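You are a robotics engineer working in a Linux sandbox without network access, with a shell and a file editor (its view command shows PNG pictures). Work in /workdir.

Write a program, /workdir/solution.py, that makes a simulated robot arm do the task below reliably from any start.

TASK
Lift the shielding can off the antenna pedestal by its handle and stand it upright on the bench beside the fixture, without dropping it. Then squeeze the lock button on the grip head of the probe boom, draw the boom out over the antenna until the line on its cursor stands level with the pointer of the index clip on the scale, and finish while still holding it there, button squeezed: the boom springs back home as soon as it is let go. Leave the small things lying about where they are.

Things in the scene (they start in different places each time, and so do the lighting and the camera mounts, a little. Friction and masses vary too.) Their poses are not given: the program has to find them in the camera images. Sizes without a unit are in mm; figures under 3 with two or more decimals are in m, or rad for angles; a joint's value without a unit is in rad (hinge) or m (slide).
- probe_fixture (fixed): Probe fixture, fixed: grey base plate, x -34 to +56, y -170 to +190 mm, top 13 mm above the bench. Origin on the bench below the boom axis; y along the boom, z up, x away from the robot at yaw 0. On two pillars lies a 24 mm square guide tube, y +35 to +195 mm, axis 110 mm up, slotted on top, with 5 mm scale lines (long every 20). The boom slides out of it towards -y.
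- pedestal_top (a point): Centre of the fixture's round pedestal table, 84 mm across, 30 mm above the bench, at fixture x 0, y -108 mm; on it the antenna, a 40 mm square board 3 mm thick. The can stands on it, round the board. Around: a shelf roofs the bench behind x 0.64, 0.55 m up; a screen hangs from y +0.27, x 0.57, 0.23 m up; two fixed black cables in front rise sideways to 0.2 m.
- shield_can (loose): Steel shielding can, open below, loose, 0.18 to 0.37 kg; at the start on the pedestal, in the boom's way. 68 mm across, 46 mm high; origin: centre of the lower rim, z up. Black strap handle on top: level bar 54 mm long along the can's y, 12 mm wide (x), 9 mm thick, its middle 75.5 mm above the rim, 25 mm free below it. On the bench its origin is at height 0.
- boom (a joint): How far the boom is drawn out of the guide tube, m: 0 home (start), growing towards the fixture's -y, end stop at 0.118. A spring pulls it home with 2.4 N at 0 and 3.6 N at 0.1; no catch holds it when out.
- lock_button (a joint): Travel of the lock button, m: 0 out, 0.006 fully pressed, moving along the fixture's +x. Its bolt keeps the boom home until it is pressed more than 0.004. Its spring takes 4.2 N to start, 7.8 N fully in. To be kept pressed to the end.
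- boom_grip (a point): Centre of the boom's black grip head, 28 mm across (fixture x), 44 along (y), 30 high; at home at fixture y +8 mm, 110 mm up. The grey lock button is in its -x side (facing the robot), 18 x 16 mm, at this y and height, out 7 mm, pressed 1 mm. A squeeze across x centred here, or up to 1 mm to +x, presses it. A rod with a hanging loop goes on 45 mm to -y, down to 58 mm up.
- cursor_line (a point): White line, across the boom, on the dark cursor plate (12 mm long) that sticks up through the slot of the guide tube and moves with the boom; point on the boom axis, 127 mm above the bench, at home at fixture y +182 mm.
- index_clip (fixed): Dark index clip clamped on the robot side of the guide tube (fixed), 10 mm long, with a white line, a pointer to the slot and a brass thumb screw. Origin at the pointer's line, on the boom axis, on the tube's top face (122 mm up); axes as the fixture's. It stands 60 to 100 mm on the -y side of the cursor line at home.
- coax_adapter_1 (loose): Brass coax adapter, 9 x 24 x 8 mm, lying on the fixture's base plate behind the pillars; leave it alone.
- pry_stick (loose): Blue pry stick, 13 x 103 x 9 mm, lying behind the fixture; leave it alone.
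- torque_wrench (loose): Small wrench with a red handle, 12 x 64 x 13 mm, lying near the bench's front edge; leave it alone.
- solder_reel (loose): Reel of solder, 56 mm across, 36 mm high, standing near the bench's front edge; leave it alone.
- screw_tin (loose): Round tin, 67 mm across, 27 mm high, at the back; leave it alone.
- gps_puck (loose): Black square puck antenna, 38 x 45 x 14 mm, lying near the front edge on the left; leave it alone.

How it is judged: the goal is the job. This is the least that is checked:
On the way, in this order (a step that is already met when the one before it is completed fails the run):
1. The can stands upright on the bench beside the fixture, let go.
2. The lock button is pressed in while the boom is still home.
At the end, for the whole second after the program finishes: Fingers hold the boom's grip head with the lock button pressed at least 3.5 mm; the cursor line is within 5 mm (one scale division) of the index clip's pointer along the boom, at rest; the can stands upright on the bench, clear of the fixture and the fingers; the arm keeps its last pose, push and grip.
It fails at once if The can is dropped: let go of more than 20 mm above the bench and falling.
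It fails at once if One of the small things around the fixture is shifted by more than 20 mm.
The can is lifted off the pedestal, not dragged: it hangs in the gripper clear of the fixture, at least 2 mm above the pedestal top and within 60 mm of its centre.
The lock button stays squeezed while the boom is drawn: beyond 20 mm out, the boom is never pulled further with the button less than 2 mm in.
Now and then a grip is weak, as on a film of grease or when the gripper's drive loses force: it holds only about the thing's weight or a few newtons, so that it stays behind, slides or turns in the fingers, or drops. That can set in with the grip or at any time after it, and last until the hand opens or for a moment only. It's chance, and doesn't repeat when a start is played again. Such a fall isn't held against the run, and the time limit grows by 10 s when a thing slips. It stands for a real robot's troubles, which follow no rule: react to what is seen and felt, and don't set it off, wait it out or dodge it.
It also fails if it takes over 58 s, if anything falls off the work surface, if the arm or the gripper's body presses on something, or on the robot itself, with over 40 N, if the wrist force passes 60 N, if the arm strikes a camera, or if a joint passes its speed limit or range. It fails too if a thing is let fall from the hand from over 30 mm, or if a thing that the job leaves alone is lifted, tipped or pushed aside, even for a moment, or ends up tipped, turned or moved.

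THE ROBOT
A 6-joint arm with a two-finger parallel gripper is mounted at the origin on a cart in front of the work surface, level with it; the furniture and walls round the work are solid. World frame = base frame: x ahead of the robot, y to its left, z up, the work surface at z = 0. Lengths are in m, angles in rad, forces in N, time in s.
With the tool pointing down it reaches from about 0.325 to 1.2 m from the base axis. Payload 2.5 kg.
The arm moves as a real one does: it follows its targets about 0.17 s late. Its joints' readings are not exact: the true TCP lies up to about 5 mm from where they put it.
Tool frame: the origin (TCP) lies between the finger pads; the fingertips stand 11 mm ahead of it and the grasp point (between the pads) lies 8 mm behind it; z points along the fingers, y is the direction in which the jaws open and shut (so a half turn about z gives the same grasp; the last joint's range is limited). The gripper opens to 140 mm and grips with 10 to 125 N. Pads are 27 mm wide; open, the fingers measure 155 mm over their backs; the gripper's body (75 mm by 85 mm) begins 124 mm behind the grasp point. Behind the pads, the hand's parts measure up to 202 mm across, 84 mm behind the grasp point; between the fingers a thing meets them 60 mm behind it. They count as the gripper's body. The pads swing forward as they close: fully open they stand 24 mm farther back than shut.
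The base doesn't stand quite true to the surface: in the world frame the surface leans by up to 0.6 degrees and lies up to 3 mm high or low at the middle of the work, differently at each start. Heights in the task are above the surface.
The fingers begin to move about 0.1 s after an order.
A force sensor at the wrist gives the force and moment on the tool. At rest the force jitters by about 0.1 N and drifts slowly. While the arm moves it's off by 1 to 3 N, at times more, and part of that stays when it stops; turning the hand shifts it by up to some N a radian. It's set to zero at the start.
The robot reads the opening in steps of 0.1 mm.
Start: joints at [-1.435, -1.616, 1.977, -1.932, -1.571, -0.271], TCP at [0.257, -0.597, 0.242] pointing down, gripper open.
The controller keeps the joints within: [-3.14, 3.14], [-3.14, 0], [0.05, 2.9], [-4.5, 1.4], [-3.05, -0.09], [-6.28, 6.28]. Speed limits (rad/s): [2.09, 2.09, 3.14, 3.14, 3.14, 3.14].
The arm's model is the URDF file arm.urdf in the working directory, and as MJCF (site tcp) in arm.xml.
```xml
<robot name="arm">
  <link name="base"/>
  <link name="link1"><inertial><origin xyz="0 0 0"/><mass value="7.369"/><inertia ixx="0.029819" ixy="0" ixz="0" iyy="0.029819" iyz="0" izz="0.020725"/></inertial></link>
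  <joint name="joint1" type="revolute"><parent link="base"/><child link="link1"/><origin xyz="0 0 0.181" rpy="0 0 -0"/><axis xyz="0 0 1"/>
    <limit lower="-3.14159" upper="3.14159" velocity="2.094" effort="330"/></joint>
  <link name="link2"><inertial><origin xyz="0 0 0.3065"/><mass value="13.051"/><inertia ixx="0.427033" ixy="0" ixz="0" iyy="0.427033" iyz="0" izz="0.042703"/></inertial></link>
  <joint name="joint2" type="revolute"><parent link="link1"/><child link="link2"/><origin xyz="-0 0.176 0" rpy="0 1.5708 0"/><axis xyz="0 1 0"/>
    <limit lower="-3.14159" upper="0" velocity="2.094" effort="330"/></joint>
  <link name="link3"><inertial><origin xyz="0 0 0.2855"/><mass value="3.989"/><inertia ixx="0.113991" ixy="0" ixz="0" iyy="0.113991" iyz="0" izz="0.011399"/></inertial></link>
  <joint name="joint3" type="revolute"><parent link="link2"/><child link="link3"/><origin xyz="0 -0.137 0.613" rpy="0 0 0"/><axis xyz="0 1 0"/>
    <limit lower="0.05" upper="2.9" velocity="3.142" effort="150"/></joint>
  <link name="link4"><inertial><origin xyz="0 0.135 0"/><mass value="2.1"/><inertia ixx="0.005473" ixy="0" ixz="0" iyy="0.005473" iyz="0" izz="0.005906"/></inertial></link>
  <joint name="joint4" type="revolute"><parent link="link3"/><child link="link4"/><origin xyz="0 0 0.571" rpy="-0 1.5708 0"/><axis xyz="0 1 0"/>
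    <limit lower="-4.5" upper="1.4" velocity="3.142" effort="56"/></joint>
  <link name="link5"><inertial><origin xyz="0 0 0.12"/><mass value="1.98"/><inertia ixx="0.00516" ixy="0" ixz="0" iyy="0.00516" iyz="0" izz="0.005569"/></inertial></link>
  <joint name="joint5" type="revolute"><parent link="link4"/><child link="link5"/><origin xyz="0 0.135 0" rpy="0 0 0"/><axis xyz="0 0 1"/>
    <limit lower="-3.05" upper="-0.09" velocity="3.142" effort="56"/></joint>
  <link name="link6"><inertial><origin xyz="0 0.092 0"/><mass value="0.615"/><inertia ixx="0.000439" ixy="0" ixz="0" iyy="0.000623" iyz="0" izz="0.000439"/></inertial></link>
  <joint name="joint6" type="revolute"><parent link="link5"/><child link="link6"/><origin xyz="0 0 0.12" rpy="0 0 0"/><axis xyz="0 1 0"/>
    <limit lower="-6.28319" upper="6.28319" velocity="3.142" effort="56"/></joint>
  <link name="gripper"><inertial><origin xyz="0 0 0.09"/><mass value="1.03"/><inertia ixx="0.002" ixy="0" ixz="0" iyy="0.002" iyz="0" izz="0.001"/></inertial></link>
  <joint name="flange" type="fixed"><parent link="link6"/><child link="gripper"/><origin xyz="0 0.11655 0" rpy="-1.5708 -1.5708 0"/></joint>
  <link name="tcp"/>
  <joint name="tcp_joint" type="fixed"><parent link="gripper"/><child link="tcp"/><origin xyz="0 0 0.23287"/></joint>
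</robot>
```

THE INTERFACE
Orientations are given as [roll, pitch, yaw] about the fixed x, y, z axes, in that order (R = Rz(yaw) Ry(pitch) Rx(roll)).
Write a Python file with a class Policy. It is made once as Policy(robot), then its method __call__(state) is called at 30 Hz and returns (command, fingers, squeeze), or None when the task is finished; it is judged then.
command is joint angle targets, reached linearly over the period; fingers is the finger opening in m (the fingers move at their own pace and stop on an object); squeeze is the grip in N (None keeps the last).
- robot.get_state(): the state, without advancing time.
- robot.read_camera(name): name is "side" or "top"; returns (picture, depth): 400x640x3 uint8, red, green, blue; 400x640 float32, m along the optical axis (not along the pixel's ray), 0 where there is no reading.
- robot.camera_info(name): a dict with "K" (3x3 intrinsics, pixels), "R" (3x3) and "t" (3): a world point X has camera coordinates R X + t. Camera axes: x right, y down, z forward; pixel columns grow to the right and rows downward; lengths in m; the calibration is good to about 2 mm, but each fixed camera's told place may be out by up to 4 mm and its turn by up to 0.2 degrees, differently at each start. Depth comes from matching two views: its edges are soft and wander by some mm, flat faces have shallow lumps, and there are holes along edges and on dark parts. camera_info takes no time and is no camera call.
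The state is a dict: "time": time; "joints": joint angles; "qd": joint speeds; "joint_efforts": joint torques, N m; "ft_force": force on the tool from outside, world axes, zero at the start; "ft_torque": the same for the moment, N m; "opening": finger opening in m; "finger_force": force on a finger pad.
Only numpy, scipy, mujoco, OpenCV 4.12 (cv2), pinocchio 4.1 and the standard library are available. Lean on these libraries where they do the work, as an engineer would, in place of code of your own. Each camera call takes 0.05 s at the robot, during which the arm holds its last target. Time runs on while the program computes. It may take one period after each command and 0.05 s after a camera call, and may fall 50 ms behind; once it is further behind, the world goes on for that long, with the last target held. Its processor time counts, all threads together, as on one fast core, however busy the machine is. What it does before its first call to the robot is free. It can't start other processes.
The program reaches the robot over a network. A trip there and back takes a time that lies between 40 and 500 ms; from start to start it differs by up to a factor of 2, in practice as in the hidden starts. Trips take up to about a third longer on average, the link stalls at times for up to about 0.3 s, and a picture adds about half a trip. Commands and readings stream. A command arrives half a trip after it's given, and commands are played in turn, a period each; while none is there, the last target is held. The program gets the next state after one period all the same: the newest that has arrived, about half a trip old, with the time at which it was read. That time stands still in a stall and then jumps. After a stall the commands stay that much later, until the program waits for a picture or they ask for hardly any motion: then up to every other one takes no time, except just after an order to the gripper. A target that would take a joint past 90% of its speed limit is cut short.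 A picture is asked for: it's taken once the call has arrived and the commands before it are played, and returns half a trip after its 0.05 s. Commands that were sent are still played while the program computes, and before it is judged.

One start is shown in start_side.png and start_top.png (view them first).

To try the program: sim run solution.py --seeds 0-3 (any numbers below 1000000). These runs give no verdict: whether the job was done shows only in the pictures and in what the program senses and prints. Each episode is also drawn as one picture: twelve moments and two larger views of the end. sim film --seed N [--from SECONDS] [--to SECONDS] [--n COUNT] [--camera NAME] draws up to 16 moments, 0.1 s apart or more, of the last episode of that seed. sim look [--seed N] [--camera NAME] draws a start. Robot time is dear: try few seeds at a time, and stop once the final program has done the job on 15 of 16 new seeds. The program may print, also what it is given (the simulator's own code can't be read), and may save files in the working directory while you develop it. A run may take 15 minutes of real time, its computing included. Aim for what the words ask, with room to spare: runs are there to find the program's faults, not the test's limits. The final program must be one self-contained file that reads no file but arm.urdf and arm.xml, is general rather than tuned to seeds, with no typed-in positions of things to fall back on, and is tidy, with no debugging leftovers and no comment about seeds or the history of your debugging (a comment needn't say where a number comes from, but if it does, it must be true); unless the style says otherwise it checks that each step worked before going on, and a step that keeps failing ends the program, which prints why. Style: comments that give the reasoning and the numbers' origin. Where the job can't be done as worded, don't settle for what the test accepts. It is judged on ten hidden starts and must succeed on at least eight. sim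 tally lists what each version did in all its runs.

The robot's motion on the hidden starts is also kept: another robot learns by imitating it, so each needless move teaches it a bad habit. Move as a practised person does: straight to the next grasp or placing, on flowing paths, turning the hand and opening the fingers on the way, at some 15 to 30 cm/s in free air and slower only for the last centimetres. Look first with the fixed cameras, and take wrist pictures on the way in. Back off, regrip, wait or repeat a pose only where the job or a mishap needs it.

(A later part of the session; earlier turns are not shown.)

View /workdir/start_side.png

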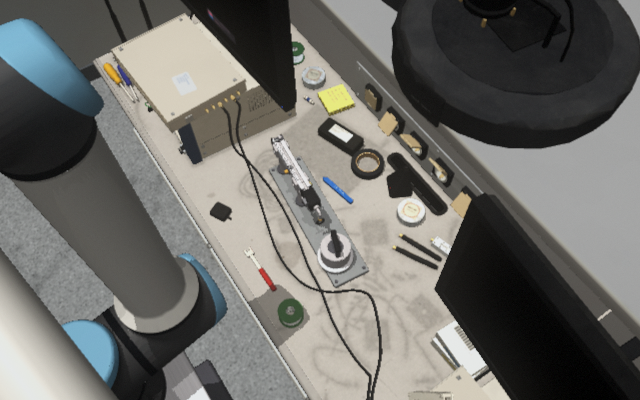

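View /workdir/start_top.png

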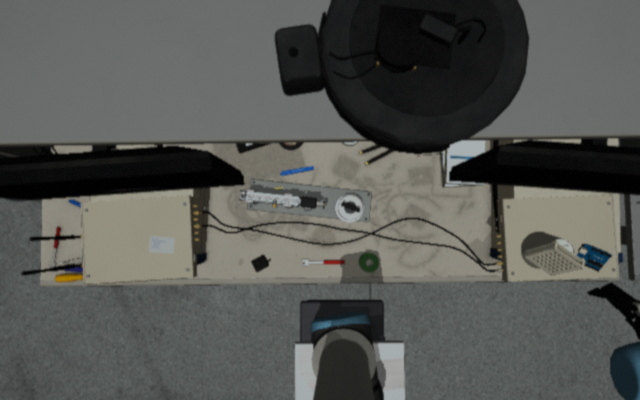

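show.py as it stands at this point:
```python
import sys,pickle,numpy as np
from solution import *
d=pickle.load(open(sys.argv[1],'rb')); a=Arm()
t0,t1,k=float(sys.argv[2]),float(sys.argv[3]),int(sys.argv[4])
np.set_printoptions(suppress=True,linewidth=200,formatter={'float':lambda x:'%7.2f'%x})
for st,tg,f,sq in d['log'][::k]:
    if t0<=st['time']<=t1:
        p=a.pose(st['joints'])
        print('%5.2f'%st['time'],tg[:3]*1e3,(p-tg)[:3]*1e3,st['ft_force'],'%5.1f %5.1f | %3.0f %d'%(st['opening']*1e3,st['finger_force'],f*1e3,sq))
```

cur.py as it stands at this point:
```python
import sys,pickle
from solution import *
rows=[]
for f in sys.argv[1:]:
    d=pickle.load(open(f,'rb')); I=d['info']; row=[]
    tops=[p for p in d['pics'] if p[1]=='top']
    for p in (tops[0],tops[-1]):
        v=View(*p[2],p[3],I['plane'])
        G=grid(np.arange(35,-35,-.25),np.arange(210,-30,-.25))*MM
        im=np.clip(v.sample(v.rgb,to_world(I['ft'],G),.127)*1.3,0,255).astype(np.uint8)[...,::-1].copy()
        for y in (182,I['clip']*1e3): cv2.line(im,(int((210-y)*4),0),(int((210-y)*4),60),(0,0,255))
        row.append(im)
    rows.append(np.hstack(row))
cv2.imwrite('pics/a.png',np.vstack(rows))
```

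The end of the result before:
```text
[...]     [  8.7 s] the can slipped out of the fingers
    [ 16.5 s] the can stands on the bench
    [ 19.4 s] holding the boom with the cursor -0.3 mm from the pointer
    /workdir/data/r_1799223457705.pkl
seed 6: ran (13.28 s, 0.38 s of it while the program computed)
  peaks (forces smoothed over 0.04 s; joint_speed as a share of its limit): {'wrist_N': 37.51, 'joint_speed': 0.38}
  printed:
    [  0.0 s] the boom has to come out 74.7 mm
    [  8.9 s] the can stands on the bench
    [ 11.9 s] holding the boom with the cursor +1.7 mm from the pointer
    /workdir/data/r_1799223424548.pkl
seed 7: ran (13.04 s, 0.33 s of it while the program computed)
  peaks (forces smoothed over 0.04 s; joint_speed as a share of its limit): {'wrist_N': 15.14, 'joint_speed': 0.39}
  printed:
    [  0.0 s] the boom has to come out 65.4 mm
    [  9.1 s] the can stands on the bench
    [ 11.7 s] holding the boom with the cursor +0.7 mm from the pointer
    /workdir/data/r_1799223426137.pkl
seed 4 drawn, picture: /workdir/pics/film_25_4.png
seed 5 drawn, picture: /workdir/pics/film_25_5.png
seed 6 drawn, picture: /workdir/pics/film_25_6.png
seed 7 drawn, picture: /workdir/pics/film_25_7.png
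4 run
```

View /workdir/pics/film_25_5.png

```bash
cd /workdir; python show.py data/r_1799223457705.pkl 3.6 14.5 2; echo; python show.py data/r_1799223424548.pkl 5.5 14 2; python cur.py $(grep -o '/workdir/data/r_.*pkl' out.txt)
```

View /workdir/pics/a.png

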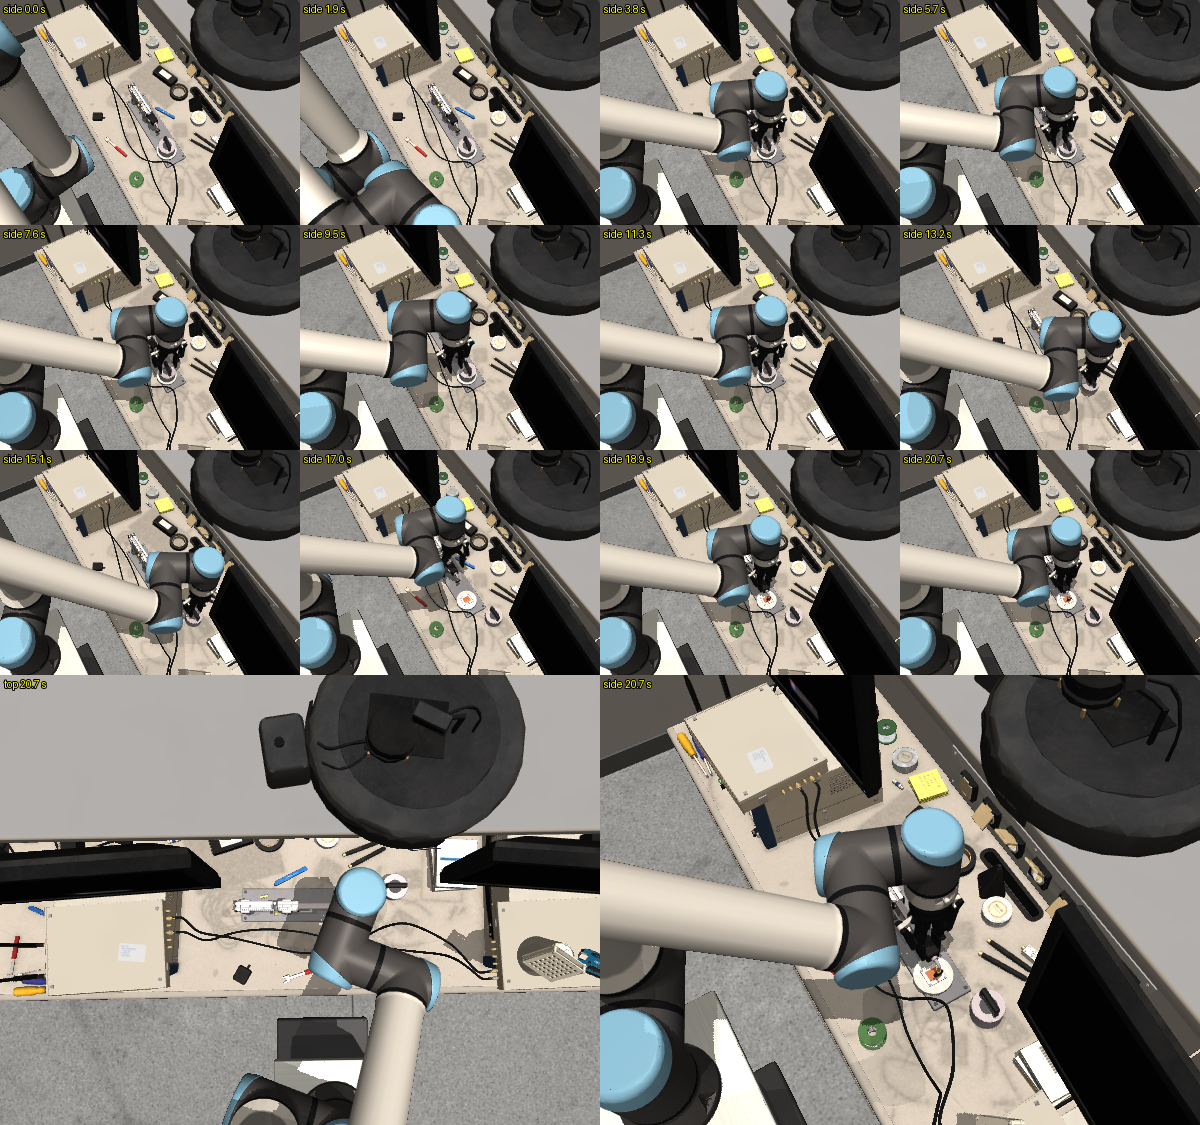

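```text
 3.64 [ 554.43  -58.37  101.14] [  -9.58   -0.38   28.43] [   1.06    0.17   -0.94]  55.0   0.0 |  55 10
 3.68 [ 554.54  -58.37   98.41] [  -6.87   -0.25   25.42] [   1.19    0.35   -0.70]  55.0   0.0 |  55 10
 3.78 [ 554.56  -58.37   97.24] [  -2.86   -0.07   15.72] [   0.77   -0.27   -0.68]  55.0   0.0 |  55 10
 3.85 [ 554.56  -58.37   97.09] [  -1.55   -0.02   10.60] [   0.40   -0.58   -0.98]  55.0   0.0 |  55 10
 3.92 [ 554.56  -58.37   97.09] [  -0.83    0.01    6.77] [   0.44   -0.22   -0.47]  55.0   0.0 |   0 10
 3.98 [ 554.56  -58.37   97.09] [  -0.45    0.02    3.82] [   0.64   -0.04   -0.08]  55.0   0.0 |   0 10
 4.04 [ 554.56  -58.37   97.09] [  -0.29    0.03    2.08] [   0.63   -0.31    0.20]  55.0   0.0 |   0 10
 4.12 [ 554.56  -58.37   97.09] [  -0.16    0.03    0.88] [   0.38   -0.07   -0.15]  52.7   0.0 |   0 10
 4.18 [ 554.56  -58.37   97.09] [  -0.09    0.02    0.38] [   0.54    0.01    0.03]  36.9   0.0 |   0 10
 4.25 [ 554.56  -58.37   97.09] [  -0.04    0.00    0.18] [   0.17    0.15    0.14]  20.2   0.0 |   0 10
 4.32 [ 554.56  -58.37   97.09] [   0.07   -0.03    0.17] [  -0.17   -0.16    1.30]  11.3  13.5 |   0 10
 4.38 [ 554.56  -58.37   97.09] [   0.09   -0.05    0.15] [  -0.84    0.14    2.97]  11.3  13.6 |   0 10
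 4.45 [ 554.56  -58.37   97.48] [   0.07   -0.05   -0.26] [  -0.84    0.40    3.17]  11.3  13.6 |   0 10
 4.52 [ 554.57  -58.39   99.43] [   0.07   -0.02   -2.23] [  -0.21   -0.11    2.29]  11.3  13.5 |   0 10
 4.58 [ 554.62  -58.50  104.08] [   0.03    0.09   -6.87] [  -0.15   -0.06    1.68]  11.3  13.5 |   0 10
 4.65 [ 554.84  -58.96  111.69] [  -0.29    0.59  -14.40] [   0.53   -0.18   -2.09]  11.3  13.2 |   0 10
 4.72 [ 555.38  -60.10  120.47] [  -1.03    1.81  -22.48] [   0.44   -0.06   -2.28]  11.3  12.9 |   0 10
 4.78 [ 556.31  -62.08  127.71] [  -2.05    3.74  -27.39] [   0.06   -0.30   -2.58]  11.3  12.3 |   0 10
 4.84 [ 557.76  -65.13  131.87] [  -3.43    6.62  -27.69] [  -0.11    0.53   -2.52]  11.3  11.3 |   0 10
 4.92 [ 560.10  -70.09  133.91] [  -5.40   10.95  -22.57] [  -0.18    0.53   -2.16]  11.2   9.7 |   0 10
 4.97 [ 555.33  -60.20  117.70] [   0.00   -0.00   -0.08] [  -0.47    0.67   -0.56]   6.0   0.0 |  36 10
 5.05 [ 555.22  -60.20  118.70] [   1.42   -2.29    6.09] [  -0.14    0.83    0.28]   0.0   0.0 |  36 10
 5.12 [ 554.43  -60.19  121.76] [   3.80   -5.50    7.44] [   0.33   -0.64    1.65]   0.0   0.0 |  36 10
 5.18 [ 551.82  -60.14  127.30] [   7.08   -5.85    0.72] [   1.33   -1.16    1.53]   2.3   0.0 |  36 10
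 5.25 [ 546.33  -60.05  134.71] [  10.68   -3.38  -11.11] [   0.13    0.47   -1.00]  18.1   0.0 |  36 10
 5.32 [ 537.50  -59.90  143.38] [  17.94   -1.78  -21.33] [   0.53    0.29   -1.21]  34.2   0.0 |  36 10
 5.38 [ 525.76  -59.70  152.69] [  27.92   -1.19  -28.90] [   1.05    0.24   -1.36]  35.9   0.0 |  36 10
 5.45 [ 512.25  -59.46  161.94] [  38.28   -0.99  -33.71] [   1.31    0.10   -1.58]  35.9   0.0 |  36 10
 5.52 [ 498.07  -59.22  170.68] [  46.97   -1.02  -35.95] [   1.23    0.08   -0.79]  35.9   0.0 |  36 10
 5.58 [ 483.92  -58.98  178.75] [  52.94   -1.12  -36.08] [   2.07    0.25   -0.79]  35.9   0.0 |  36 10
 5.65 [ 470.94  -58.76  185.76] [  55.33   -1.22  -34.37] [   0.34    0.01   -0.63]  35.9   0.0 |  36 10
 5.71 [ 460.25  -58.57  191.32] [  55.32   -1.28  -32.13] [   0.76   -0.02    0.84]  36.0   0.0 |  36 10
 5.78 [ 452.28  -58.44  195.35] [  48.45   -1.24  -26.44] [   0.64   -0.01    0.95]  36.0   0.0 |  36 10
 5.85 [ 447.09  -58.35  197.93] [  40.39   -1.12  -21.08] [   0.58   -0.51    1.52]  36.0   0.0 |  36 10
 5.92 [ 444.54  -58.31  199.19] [  30.68   -0.93  -15.44] [  -0.76   -0.19    0.98]  36.0   0.0 |  36 10
 5.97 [ 443.80  -58.29  199.55] [  22.15   -0.73  -10.82] [  -0.55   -0.18    0.58]  36.0   0.0 |  36 10
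 6.05 [ 443.73  -58.29  199.59] [  12.84   -0.48   -6.04] [  -0.16   -0.34    0.32]  36.0   0.0 |  36 10
 6.12 [ 443.82  -58.29  199.54] [   7.03   -0.29   -3.17] [  -0.49    0.25   -0.07]  36.0   0.0 |  55 10
 6.47 [ 444.74  -58.30  199.11] [  -0.85   -0.01    0.44] [   0.36   -0.16   -0.17]  36.0   0.0 |  55 10
 6.53 [ 447.61  -58.30  197.74] [  -3.81    0.01    1.82] [   0.31    0.06   -0.08]  36.0   0.0 |  55 10
 6.60 [ 453.19  -58.32  195.02] [  -9.28    0.07    4.49] [   0.22    0.08   -0.04]  45.9   0.0 |  55 10
 6.67 [ 461.52  -58.35  190.82] [ -17.02    0.07    8.40] [   0.20    0.09    0.21]  54.8   0.0 |  55 10
 6.73 [ 472.51  -58.38  184.99] [ -26.22    0.08   13.45] [  -0.64   -0.30    0.63]  55.0   0.0 |  55 10
 6.80 [ 486.00  -58.42  177.26] [ -36.00    0.07   19.47] [  -0.96   -0.24    0.31]  55.0   0.0 |  55 10
 6.87 [ 501.35  -58.47  167.50] [ -45.32    0.04   26.32] [  -0.72    0.59   -0.15]  55.0   0.0 |  55 10
 6.93 [ 516.85  -58.52  156.16] [ -52.30   -0.02   33.35] [  -0.72    0.06   -0.01]  55.0   0.0 |  55 10
 7.00 [ 530.32  -58.56  144.39] [ -54.76   -0.14   39.19] [  -0.08    0.10    0.61]  55.0   0.0 |  55 10
 7.07 [ 540.52  -58.60  133.23] [ -51.84   -0.28   42.61] [  -0.51   -0.30    0.72]  55.0   0.0 |  55 10
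 7.13 [ 547.39  -58.62  123.39] [ -44.52   -0.40   43.02] [  -0.43   -0.59    0.70]  55.0   0.0 |  55 10
 7.20 [ 551.47  -58.63  115.46] [ -34.83   -0.46   40.32] [   0.13    0.57    0.55]  55.0   0.0 |  55 10
 7.27 [ 553.57  -58.64  109.70] [ -24.96   -0.42   35.06] [   1.81   -0.72    0.26]  55.0   0.0 |  55 10
 7.33 [ 554.62  -58.64  105.35] [ -17.62   -0.34   30.11] [   1.32   -0.06    0.28]  55.0   0.0 |  55 10
 7.40 [ 555.17  -58.64  101.50] [ -10.42   -0.22   23.35] [   1.38   -1.05   -0.10]  55.0   0.0 |  55 10
 7.47 [ 555.41  -58.64   98.61] [  -6.25   -0.11   18.55] [   1.30   -0.43   -0.55]  55.0   0.0 |  55 10
 7.53 [ 555.46  -58.64   97.28] [  -3.55   -0.05   13.82] [   0.71   -0.13   -0.21]  55.0   0.0 |  55 10
 7.60 [ 555.46  -58.64   97.08] [  -1.90   -0.02    9.13] [   0.57   -0.22   -0.63]  55.0   0.0 |  55 10
 7.67 [ 555.46  -58.64   97.08] [  -1.00    0.02    5.36] [   0.02    0.11   -0.46]  55.0   0.0 |   0 10
 7.73 [ 555.46  -58.64   97.08] [  -0.56    0.03    2.73] [   0.51    0.16   -0.57]  55.0   0.0 |   0 10
 7.80 [ 555.46  -58.64   97.08] [  -0.31    0.04    1.27] [   0.17    0.10    0.01]  55.0   0.0 |   0 10
 7.87 [ 555.46  -58.64   97.08] [  -0.17    0.02    0.56] [   0.38   -0.09   -0.25]  41.0   0.0 |   0 10
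 7.93 [ 555.46  -58.64   97.08] [  -0.09    0.02    0.24] [   0.36   -0.07   -0.25]  24.3   0.0 |   0 10
 8.00 [ 555.46  -58.64   97.08] [   0.01   -0.01    0.16] [   1.85   -0.65    0.10]  11.3  12.8 |   0 10
 8.06 [ 555.46  -58.64   97.08] [   0.08   -0.04    0.17] [  -0.79    0.62    3.00]  11.3  13.2 |   0 10
 8.12 [ 555.46  -58.64   97.48] [   0.09   -0.05   -0.23] [  -0.95    0.24    3.33]  11.3  13.3 |   0 10
 8.20 [ 555.47  -58.66   99.42] [   0.08   -0.03   -2.20] [   0.07   -0.03    1.26]  11.3  13.1 |   0 10
 8.27 [ 555.53  -58.78  104.08] [   0.02    0.08   -6.88] [   0.75   -0.28   -0.35]  11.6   6.6 |   0 10
 8.33 [ 555.74  -59.23  111.69] [  -0.33    0.62  -14.30] [   0.64    0.04   -0.60]  11.7   5.0 |   0 10
 8.40 [ 556.27  -60.37  120.47] [  -0.89    1.73  -21.94] [   0.81   -0.07   -1.43]  11.7   4.9 |   0 10
 8.47 [ 557.19  -62.34  127.71] [  -1.87    3.61  -26.34] [   0.89    0.17   -1.34]  11.7   4.6 |   0 10
 8.53 [ 558.61  -65.39  131.87] [  -3.21    6.42  -25.43] [  -0.28    0.36   -1.27]  11.7   4.1 |   0 10
 8.60 [ 560.92  -70.35  133.91] [  -5.12   10.65  -20.69] [  -0.24    1.06   -0.24]  11.7   3.3 |   0 10
 8.67 [ 556.66  -61.13  120.36] [   0.00   -0.00   -0.08] [   0.85    0.43    0.31]   1.4   0.0 |  36 10
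 8.72 [ 556.54  -61.12  121.36] [   1.17   -1.97    4.10] [   0.88    0.41    0.26]   0.0   0.0 |  36 10
 8.80 [ 555.62  -61.10  124.38] [   3.89   -5.53    5.38] [   1.65   -2.65    3.30]   0.0   0.0 |  36 10
 8.87 [ 552.72  -61.03  129.76] [   6.69   -4.81   -2.03] [   0.84   -0.40    0.17]   5.9   0.0 |  36 10
 8.93 [ 546.85  -60.88  136.88] [  11.07   -2.95  -11.95] [   0.35    0.27   -0.85]  20.3   0.0 |  36 10
 8.99 [ 537.66  -60.65  145.18] [  18.77   -1.68  -20.87] [   0.40   -0.10   -0.88]  35.0   0.0 |  36 10
 9.07 [ 525.63  -60.35  154.12] [  28.50   -1.26  -27.08] [   0.82   -0.01   -0.89]  35.9   0.0 |  36 10
 9.13 [ 511.91  -60.00  163.07] [  38.30   -1.23  -31.09] [   1.29    0.51   -0.44]  35.9   0.0 |  36 10
 9.20 [ 497.57  -59.64  171.55] [  46.14   -1.37  -32.90] [   1.31   -0.37   -0.48]  35.9   0.0 |  36 10
 9.27 [ 483.37  -59.29  179.42] [  51.22   -1.52  -32.86] [   1.16    0.02    0.02]  35.9   0.0 |  36 10
 9.28 [ 470.42  -58.96  186.25] [  61.51   -1.80  -37.59] [   0.64   -0.19   -0.26]  35.9   0.0 |  36 10
 9.28 [ 459.83  -58.70  191.65] [  72.11   -2.06  -42.99] [   0.64   -0.19   -0.26]  35.9   0.0 |  36 10
 9.47 [ 451.97  -58.50  195.56] [  49.06   -1.51  -25.83] [  -1.36    0.38    0.63]  36.0   0.0 |  36 10
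 9.53 [ 446.91  -58.37  198.04] [  48.98   -1.43  -25.22] [   0.77   -0.22   -0.40]  36.0   0.0 |  36 10
 9.60 [ 444.47  -58.31  199.23] [  43.52   -1.27  -22.27] [   1.48   -0.66    0.05]  36.0   0.0 |  36 10
 9.67 [ 443.79  -58.29  199.56] [  34.81   -1.07  -17.59] [   0.78   -0.43    0.50]  36.0   0.0 |  36 10
 9.73 [ 443.73  -58.29  199.59] [  25.11   -0.85  -12.41] [   0.51    0.02    0.50]  36.0   0.0 |  36 10
 9.80 [ 443.73  -58.29  199.59] [  16.47   -0.61   -7.90] [  -0.31   -0.61    0.46]  36.0   0.0 |  36 10
 9.87 [ 443.73  -58.29  199.59] [   9.75   -0.41   -4.51] [  -0.57    0.21    0.75]  36.0   0.0 |  36 10
10.18 [ 444.10  -58.29  199.41] [   0.01   -0.04    0.08] [   0.36   -0.18    0.07]  36.0   0.0 |  55 10
10.25 [ 445.86  -58.30  198.58] [  -1.98   -0.01    0.96] [   0.38   -0.17   -0.08]  36.0   0.0 |  55 10
10.32 [ 450.06  -58.31  196.58] [  -6.20    0.01    2.97] [   0.21   -0.24   -0.12]  38.3   0.0 |  55 10
10.38 [ 457.04  -58.32  193.17] [ -12.88    0.07    6.21] [   0.06   -0.01    0.16]  53.4   0.0 |  55 10
10.45 [ 466.74  -58.34  188.22] [ -21.32    0.05   10.62] [  -0.30    0.33    0.17]  55.0   0.0 |  55 10
10.52 [ 479.04  -58.37  181.54] [ -30.94    0.04   16.09] [  -1.02    0.21    0.32]  55.0   0.0 |  55 10
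10.58 [ 493.65  -58.40  172.86] [ -40.81    0.02   22.54] [  -0.59   -0.26    0.58]  55.0   0.0 |  55 10
10.65 [ 509.43  -58.44  162.29] [ -49.37   -0.03   29.60] [  -0.92    0.44    0.19]  55.0   0.0 |  55 10
10.72 [ 524.30  -58.47  150.66] [ -54.46   -0.13   36.20] [  -0.46    0.18    0.49]  55.0   0.0 |  55 10
10.78 [ 536.41  -58.50  139.11] [ -54.40   -0.25   41.00] [   0.36    0.20    0.67]  55.0   0.0 |  55 10
10.85 [ 545.09  -58.52  128.51] [ -49.20   -0.39   43.05] [   0.15   -0.10    0.51]  55.0   0.0 |  55 10
10.91 [ 550.64  -58.53  119.49] [ -42.22   -0.47   43.35] [  -0.17   -0.06    0.43]  55.0   0.0 |  55 10
10.98 [ 553.72  -58.54  112.60] [ -30.40   -0.48   38.06] [   0.88    0.30    0.72]  55.0   0.0 |  55 10
11.05 [ 555.26  -58.54  107.61] [ -21.04   -0.40   32.17] [   1.57    0.24    0.35]  55.0   0.0 |  55 10
11.12 [ 556.04  -58.54  103.56] [ -13.60   -0.31   26.14] [   1.84   -0.18   -0.11]  55.0   0.0 |  55 10
11.18 [ 556.44  -58.54  100.00] [  -8.36   -0.18   21.10] [   1.36    0.07   -1.01]  55.0   0.0 |  55 10
11.25 [ 556.58  -58.55   97.80] [  -4.89   -0.09   16.42] [   0.67    0.29   -0.42]  55.0   0.0 |  55 10
11.32 [ 556.60  -58.55   97.12] [  -2.71   -0.04   11.63] [   0.78    0.26   -0.46]  55.0   0.0 |  55 10
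11.38 [ 556.60  -58.55   97.08] [  -1.44   -0.01    7.24] [   0.58    0.29   -0.42]  55.0   0.0 |   0 10
11.45 [ 556.60  -58.55   97.08] [  -0.76    0.02    4.01] [   0.12    0.12   -0.24]  55.0   0.0 |   0 10
11.52 [ 556.60  -58.55   97.08] [  -0.43    0.04    1.94] [   0.32    0.07   -0.33]  55.0   0.0 |   0 10
11.58 [ 556.60  -58.55   97.08] [  -0.24    0.04    0.88] [   0.58    0.07   -0.29]  49.1   0.0 |   0 10
11.65 [ 556.60  -58.55   97.08] [  -0.13    0.03    0.39] [   0.72   -0.03    0.13]  32.7   0.0 |   0 10
11.72 [ 556.60  -58.55   97.08] [  -0.06    0.01    0.17] [   0.19   -0.12    0.30]  16.0   0.0 |   0 10
11.77 [ 556.60  -58.55   97.08] [   0.03   -0.02    0.16] [  -0.43    0.54    3.15]  11.4  10.7 |   0 10
11.85 [ 556.60  -58.55   97.17] [   0.06   -0.04    0.07] [  -1.27    0.52    3.63]  11.4  10.7 |   0 10
11.92 [ 556.60  -58.55   98.18] [   0.07   -0.03   -0.95] [  -1.44    0.24    3.64]  11.4  10.7 |   0 10
11.97 [ 556.63  -58.60  101.37] [   0.05    0.02   -4.14] [  -1.10    0.64    3.75]  11.4  10.7 |   0 10
12.04 [ 556.74  -58.84  107.58] [  -0.06    0.26  -10.33] [  -0.85    0.42    2.22]  11.4  10.6 |   0 10
12.12 [ 557.08  -59.60  116.10] [  -0.62    1.12  -18.69] [   0.58    0.06   -2.71]  11.4  10.1 |   0 10
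12.18 [ 557.79  -61.16  124.46] [  -1.50    2.71  -25.87] [   0.44   -0.29   -2.92]  11.4  10.1 |   0 10
12.25 [ 558.90  -63.58  130.13] [  -2.66    5.04  -28.44] [   0.58    0.18   -3.46]  11.4  10.1 |   0 10
12.32 [ 560.68  -67.49  133.07] [  -4.28    8.64  -26.03] [  -0.24    0.57   -3.11]  11.4  10.1 |   0 10
12.38 [ 563.54  -73.77  134.57] [  -6.73   14.24  -21.51] [   0.50    0.05   -2.41]  11.4  10.1 |   0 10
12.45 [ 567.61  -82.69  135.54] [  -9.86   21.49  -14.62] [   0.24    0.11   -2.18]  11.4  10.1 |   0 10
12.52 [ 572.38  -93.16  136.13] [ -13.42   29.53   -9.64] [  -0.11    0.39   -1.90]  11.4  10.1 |   0 10
12.58 [ 577.35 -104.07  136.40] [ -16.61   36.55   -6.10] [  -0.09    0.78   -1.94]  11.4  10.1 |   0 10
12.64 [ 582.33 -114.99  136.44] [ -19.32   42.48   -3.93] [   0.05    0.46   -2.50]  11.4  10.1 |   0 10
12.72 [ 587.29 -125.88  135.94] [ -20.32   44.69   -1.67] [   0.15    1.08   -2.08]  11.4  10.1 |   0 10
12.78 [ 592.17 -136.59  134.12] [ -20.91   46.10    1.17] [   0.37   -0.08   -1.91]  11.4  10.1 |   0 10
12.85 [ 596.78 -146.69  130.15] [ -20.86   46.07    5.69] [   0.45    0.31   -2.22]  11.4  10.1 |   0 10
12.92 [ 600.82 -155.56  123.76] [ -20.08   44.39   12.20] [   0.09   -0.12   -2.53]  11.4  10.1 |   0 10
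12.97 [ 604.06 -162.67  115.11] [ -19.02   42.14   20.40] [  -0.32   -0.19   -2.32]  11.4  10.1 |   0 10
13.05 [ 606.36 -167.70  105.34] [ -15.85   35.29   28.20] [   0.17    0.12   -1.93]  11.4  10.1 |   0 10
13.12 [ 607.73 -170.71   96.41] [ -12.64   28.31   33.52] [   0.45    0.06   -2.21]  11.4  10.1 |   0 10
13.18 [ 608.40 -172.18   89.94] [  -9.23   20.88   34.28] [   0.41   -0.81   -2.22]  11.4  10.1 |   0 10
13.25 [ 608.69 -172.83   86.04] [  -6.20   14.13   30.62] [   0.39   -0.22   -2.27]  11.4  10.1 |   0 10
13.32 [ 608.83 -173.14   83.66] [  -3.94    8.90   24.45] [   0.69   -0.32   -2.90]  11.4  10.1 |   0 10
13.38 [ 608.93 -173.35   81.68] [  -2.63    5.75   19.30] [   0.30   -0.26   -3.02]  11.4  10.1 |   0 10
13.45 [ 609.01 -173.53   79.69] [  -1.65    3.27   13.76] [   0.67   -0.16   -3.05]  11.4  10.1 |   0 10
13.52 [ 609.08 -173.69   77.69] [  -1.16    2.07   11.04] [   0.26   -0.35   -2.77]  11.4  10.1 |   0 10
13.58 [ 609.14 -173.81   75.70] [  -0.86    1.41    9.61] [   0.19    0.02   -2.67]  11.4  10.1 |   0 10
13.65 [ 609.19 -173.91   73.70] [  -0.64    1.02    8.98] [   0.28   -0.15   -2.53]  11.4  10.1 |   0 10
13.72 [ 609.22 -173.99   71.70] [  -0.51    0.76    8.70] [   0.29   -0.27   -2.65]  11.4  10.1 |   0 10
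13.78 [ 609.24 -174.04   69.70] [  -0.41    0.59    8.59] [   0.28   -0.07   -2.17]  11.4  10.1 |   0 10
13.85 [ 609.26 -174.07   67.92] [  -0.34    0.46    8.32] [   0.15    0.04   -2.32]  11.4  10.1 |   0 10
13.92 [ 609.26 -174.08   66.73] [  -0.28    0.34    7.50] [   0.32    0.09   -2.28]  11.4  10.1 |   0 10
13.98 [ 609.26 -174.08   66.28] [  -0.25    0.25    5.93] [   0.41   -0.10   -2.43]  11.4  10.1 |   0 10
14.04 [ 609.26 -174.08   66.23] [  -0.23    0.20    4.28] [   0.28   -0.10   -2.64]  11.4  10.1 |   0 10
14.12 [ 609.26 -174.08   66.23] [  -0.24    0.17    2.35] [   0.23    0.20   -2.31]  11.4  10.1 |   0 10
14.18 [ 609.26 -174.08   66.23] [  -0.25    0.17    1.13] [   0.01    0.12   -2.58]  11.4  10.1 |   0 10
14.25 [ 609.26 -174.08   65.83] [  -0.25    0.17    0.81] [   0.47   -0.17   -2.59]  11.4  10.1 |   0 10
14.32 [ 609.26 -174.08   65.43] [  -0.23    0.15    0.86] [   0.24   -0.15   -2.29]  11.4  10.1 |   0 10
14.38 [ 609.14 -174.00   66.20] [   0.00    0.00    0.00] [  -0.34    0.41    1.29]  11.4  10.5 |  36 10
14.45 [ 609.14 -174.00   66.20] [   0.18   -0.11   -0.05] [  -1.43    0.80    5.39]  11.4  10.9 |  36 10

 5.53 [ 597.34 -126.47  140.17] [ -23.46   55.79    1.44] [   0.14    0.58   -1.74]  11.2  12.7 |   0 10
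 5.59 [ 601.57 -136.49  135.64] [ -23.40   55.77    6.75] [   0.40    0.15   -1.88]  11.2  12.7 |   0 10
 5.65 [ 605.22 -145.18  128.69] [ -23.17   55.24   14.04] [   0.13    0.48   -2.33]  11.2  12.7 |   0 10
 5.72 [ 608.10 -151.99  119.66] [ -21.47   51.26   23.04] [   0.06    0.08   -1.79]  11.2  12.7 |   0 10
 5.79 [ 610.05 -156.63  109.99] [ -18.23   43.69   31.68] [  -0.53   -0.66   -1.77]  11.2  12.7 |   0 10
 5.85 [ 611.17 -159.28  101.61] [ -15.40   37.08   38.02] [  -0.12   -0.75   -1.90]  11.2  12.7 |   0 10
 5.92 [ 611.69 -160.53   95.88] [ -11.70   28.40   39.64] [   0.32   -0.60   -1.65]  11.2  12.7 |   0 10
 5.99 [ 611.93 -161.07   92.50] [  -7.82   19.18   35.94] [   0.35   -0.03   -1.88]  11.2  12.7 |   0 10
 6.05 [ 612.04 -161.35   90.31] [  -5.42   13.34   31.16] [   0.39   -0.98   -1.82]  11.2  12.7 |   0 10
 6.12 [ 612.13 -161.57   88.33] [  -3.44    8.34   24.65] [  -0.11   -1.24   -2.72]  11.2  12.7 |   0 10
 6.18 [ 612.21 -161.75   86.34] [  -2.22    5.08   18.90] [  -0.06   -0.78   -3.17]  11.2  12.7 |   0 10
 6.26 [ 612.27 -161.90   84.34] [  -1.46    2.95   14.27] [   0.11   -0.09   -2.91]  11.2  12.7 |   0 10
 6.33 [ 612.33 -162.03   82.35] [  -1.07    1.95   12.08] [   0.19   -0.15   -3.33]  11.2  12.7 |   0 10
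 6.38 [ 612.37 -162.12   80.35] [  -0.84    1.44   11.35] [  -0.06   -0.03   -2.79]  11.2  12.7 |   0 10
 6.46 [ 612.40 -162.19   78.35] [  -0.62    1.02   10.56] [   0.19   -0.48   -2.86]  11.2  12.7 |   0 10
 6.53 [ 612.42 -162.24   76.36] [  -0.51    0.77   10.35] [  -0.18   -0.19   -2.99]  11.2  12.7 |   0 10
 6.58 [ 612.43 -162.26   74.68] [  -0.42    0.60   10.21] [   0.07   -0.24   -2.75]  11.2  12.7 |   0 10
 6.65 [ 612.43 -162.27   73.70] [  -0.35    0.45    9.15] [  -0.07   -0.34   -3.01]  11.2  12.7 |   0 10
 6.72 [ 612.43 -162.27   73.40] [  -0.29    0.33    7.19] [   0.33    0.04   -2.84]  11.2  12.7 |   0 10
 6.78 [ 612.17 -162.02   78.84] [   0.00    0.00    0.00] [   1.12   -0.74    2.72]  11.2  13.4 |  36 10
 6.86 [ 612.17 -162.02   78.84] [   1.25   -0.75   -0.63] [  -7.09    4.08   35.72]  11.2  16.2 |  36 10
 6.92 [ 612.17 -162.02   78.84] [   1.80   -1.14   -1.38] [  -8.19    3.34   37.23]  11.2  16.6 |  36 10
 6.99 [ 612.17 -162.02   78.84] [   1.76   -1.20   -1.78] [  -4.35    0.80   23.90]  11.2  15.5 |  36 10
 7.06 [ 612.17 -162.02   78.94] [   0.72   -0.49   -1.73] [  -0.19    0.15   -0.10]  21.1   0.0 |  36 10
 7.12 [ 612.16 -162.00   79.96] [   0.22   -0.14   -2.26] [  -0.01    0.32    0.08]  34.6   0.0 |  36 10
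 7.19 [ 612.06 -161.84   83.14] [   0.20   -0.22   -4.83] [   0.08   -0.15    0.30]  35.9   0.0 |  36 10
 7.26 [ 611.63 -161.09   89.25] [   0.61   -0.97  -10.64] [   0.02   -0.27   -0.05]  35.9   0.0 |  36 10
 7.33 [ 610.38 -158.93   97.55] [   1.78   -3.08  -18.65] [  -0.04    0.01   -0.17]  35.9   0.0 |  36 10
 7.39 [ 608.01 -154.84  105.96] [   4.07   -7.09  -26.15] [   0.15   -0.00   -0.35]  36.0   0.0 |  36 10
 7.46 [ 604.43 -148.67  112.66] [   7.45  -13.04  -30.48] [   0.31   -0.45   -0.88]  35.9   0.0 |  36 10
 7.53 [ 599.50 -140.17  117.19] [  11.98  -20.89  -30.51] [   0.39   -0.81   -1.14]  35.9   0.0 |  36 10
 7.58 [ 593.21 -129.32  119.43] [  17.55  -30.41  -27.20] [   0.23   -1.44   -0.41]  36.0   0.0 |  36 10
 7.66 [ 586.16 -116.97  119.62] [  22.78  -39.44  -19.24] [   0.69   -0.48    0.37]  36.0   0.0 |  36 10
 7.72 [ 579.23 -104.10  118.64] [  26.99  -47.42  -11.43] [   0.70   -1.08    0.87]  36.0   0.0 |  36 10
 7.79 [ 572.95  -90.93  117.32] [  29.30  -53.57   -4.63] [   0.71   -1.17    1.04]  36.0   0.0 |  80 10
 7.85 [ 567.71  -77.36  115.82] [  29.98  -59.20    0.08] [   0.49   -0.82    1.09]  36.0   0.0 |  80 10
 7.92 [ 564.09  -63.55  114.10] [  26.82  -60.92    3.95] [   0.82   -0.86    0.59]  36.0   0.0 |  80 10
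 7.98 [ 562.57  -49.92  112.33] [  22.68  -64.10    6.06] [  -0.03   -0.90    0.22]  36.0   0.0 |  80 10
 8.06 [ 562.58  -36.12  110.86] [  15.58  -63.67    6.90] [   0.09   -0.70   -0.24]  45.9   0.0 |  80 10
 8.12 [ 563.06  -21.73  109.89] [   9.55  -64.87    6.74] [  -0.52   -0.50    0.49]  62.5   0.0 |  80 10
 8.19 [ 563.56   -7.08  109.29] [   4.76  -66.06    5.88] [  -0.62   -0.33    0.61]  78.4   0.0 |  80 10
 8.25 [ 564.05    7.57  108.90] [   1.79  -68.87    4.88] [   0.17    0.02   -1.06]  79.9   0.0 |  80 10
 8.32 [ 564.54   22.16  108.64] [  -0.27  -68.02    3.47] [  -0.31   -0.54    0.48]  80.0   0.0 |  80 10
 8.38 [ 565.00   35.86  108.49] [  -1.14  -69.44    2.56] [  -0.74   -0.79    0.08]  80.0   0.0 |  80 10
 8.46 [ 565.39   47.44  108.41] [  -1.46  -64.93    1.63] [  -0.34   -0.23    0.33]  80.0   0.0 |  80 10
 8.52 [ 565.68   56.01  108.38] [  -1.49  -60.82    1.11] [  -0.04    0.09    0.22]  80.0   0.0 |  80 10
 8.59 [ 565.88   61.89  108.37] [  -1.25  -50.49    0.63] [  -0.04   -0.17    0.18]  80.0   0.0 |  80 10
 8.66 [ 566.03   66.25  108.37] [  -1.00  -41.10    0.36] [   0.11    0.04    0.45]  80.0   0.0 |  80 10
 8.72 [ 566.15   69.94  108.37] [  -0.83  -33.93    0.20] [   0.09    0.38    0.78]  80.0   0.0 |  80 10
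 8.79 [ 566.24   72.50  108.38] [  -0.63  -24.95    0.09] [   0.38    0.75    0.07]  80.0   0.0 |  80 10
 8.86 [ 566.27   73.50  108.38] [  -0.47  -18.12    0.05] [  -0.07    0.31    0.19]  80.0   0.0 |  80 10
 8.93 [ 566.27   73.65  108.38] [  -0.33  -12.24    0.01] [  -0.14    0.37    0.15]  80.0   0.0 |  80 10
 9.31 [ 566.27   73.65  108.38] [  -0.02   -0.26   -0.01] [   0.12   -0.36    0.18]  80.0   0.0 |   0 10
 9.38 [ 566.27   73.65  108.38] [   0.00   -0.11    0.00] [   0.46   -0.38    0.10]  80.0   0.0 |   0 10
 9.44 [ 566.27   73.65  108.38] [  -0.00   -0.06   -0.00] [   0.38   -0.38   -0.08]  80.0   0.0 |   0 10
 9.51 [ 566.27   73.65  108.38] [  -0.00   -0.02   -0.00] [   0.34   -0.52   -0.24]  68.1   0.0 |   0 10
 9.57 [ 566.27   73.65  108.38] [  -0.01   -0.01   -0.01] [   0.44   -0.24   -0.16]  53.6   0.0 |   0 10
 9.64 [ 566.27   73.65  108.38] [  -0.22    0.02   -0.03] [  -7.99   -0.15    7.74]  34.9   3.8 |   0 10
 9.71 [ 566.27   73.65  108.38] [  -0.63    0.03   -0.03] [ -17.59    0.53   19.02]  31.7   8.8 |   0 10
 9.78 [ 566.27   73.65  108.38] [  -0.71    0.05   -0.01] [ -17.28    0.51   18.71]  31.6   8.8 |   0 10
 9.81 [ 565.90   73.67  108.38] [  -0.35    0.03   -0.01] [ -17.39    0.23   18.85]  31.5   8.8 |   0 10
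 9.90 [ 564.96   73.71  108.37] [   0.57    0.00   -0.01] [ -17.58    0.24   18.65]  31.5   8.8 |   0 10
 9.97 [ 564.08   73.75  108.37] [   1.43   -0.04   -0.01] [ -17.37    0.10   18.56]  31.5   8.8 |   0 10
10.04 [ 563.88   73.76  108.37] [   1.51   -0.07    0.02] [ -17.32    0.34   18.66]  31.2   8.8 |   0 10
10.10 [ 563.88   73.76  108.37] [   1.14   -0.10    0.03] [ -17.40    0.06   19.53]  30.5   8.8 |   0 10
10.18 [ 564.35   73.70  108.44] [   0.00    0.00    0.00] [ -17.38   -0.24   20.19]  29.1   8.9 |   0 30
10.23 [ 564.22   73.63  108.45] [  -0.30    0.10    0.03] [  -9.93    0.66   34.81]  26.8  36.1 |   0 30
10.31 [ 564.05   72.62  108.54] [  -0.10    1.09    0.09] [  -9.98   -0.54   14.53]  26.8  33.7 |   0 30
10.37 [ 563.88   69.48  108.58] [   0.09    4.24    0.05] [ -10.87    0.25   14.72]  26.8  33.7 |   0 30
10.44 [ 563.66   64.06  108.60] [   0.27    9.56    0.05] [  -8.87    3.09   12.83]  26.8  33.5 |   0 30
10.48 [ 563.41   57.54  108.61] [   0.50   15.74    0.06] [  -7.50    3.67   11.18]  26.8  33.3 |   0 30
10.48 [ 563.17   50.87  108.60] [   0.74   22.40    0.06] [  -7.50    3.67   11.18]  26.8  33.3 |   0 30
10.63 [ 562.92   44.21  108.60] [   0.76   23.84    0.07] [  -5.25    2.46    8.39]  26.8  33.0 |   0 30
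10.71 [ 562.67   37.55  108.60] [   0.92   28.25    0.08] [  -4.16    3.27    7.40]  26.8  32.9 |   0 30
10.78 [ 562.42   30.89  108.60] [   1.05   31.97    0.08] [  -3.72    3.69    6.60]  26.8  32.8 |   0 30
10.83 [ 562.19   24.22  108.60] [   1.16   34.65    0.09] [  -3.64    3.56    6.95]  26.8  32.8 |   0 30
10.91 [ 561.97   17.80  108.59] [   1.17   34.80    0.09] [  -3.85    3.57    7.17]  26.8  32.8 |   0 30
10.97 [ 561.79   12.52  108.59] [   1.13   33.90    0.07] [  -3.51    3.47    6.63]  26.8  32.8 |   0 30
11.04 [ 561.65    8.53  108.59] [   1.05   31.46    0.08] [  -3.29    3.99    7.04]  26.8  32.7 |   0 30
11.10 [ 561.53    5.18  108.59] [   0.97   29.06    0.07] [  -3.01    3.99    6.15]  26.8  32.7 |   0 30
11.18 [ 561.42    2.01  108.59] [   0.83   24.89    0.06] [  -2.13    3.36    6.00]  26.8  32.7 |   0 30
11.24 [ 561.34   -0.13  108.59] [   0.70   20.90    0.05] [  -2.50    3.37    5.57]  26.8  32.7 |   0 30
11.31 [ 561.31   -0.94  108.60] [   0.55   16.39    0.05] [  -1.61    3.43    5.05]  26.8  32.7 |   0 30
11.38 [ 561.31   -0.98  108.60] [   0.39   11.97    0.03] [  -1.71    3.51    4.77]  26.8  32.6 |   0 30
11.43 [ 561.30   -0.98  108.61] [   0.28    8.59    0.02] [  -1.17    3.66    4.68]  26.8  32.6 |   0 30
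11.50 [ 561.30   -0.98  108.61] [   0.18    5.34    0.02] [  -1.05    3.46    4.13]  26.8  32.6 |   0 30
11.57 [ 561.29   -0.98  108.62] [   0.09    2.74    0.02] [  -0.52    3.01    3.93]  26.8  32.6 |   0 30
11.64 [ 561.29   -0.98  108.62] [   0.05    1.45    0.01] [  -0.32    3.33    3.63]  26.8  32.5 |   0 30
11.70 [ 561.28   -0.98  108.63] [   0.03    0.86    0.01] [   0.08    3.55    3.33]  26.8  32.5 |   0 30
11.78 [ 561.28   -0.98  108.63] [   0.01    0.49    0.01] [   0.34    3.47    3.07]  26.8  32.5 |   0 30
```

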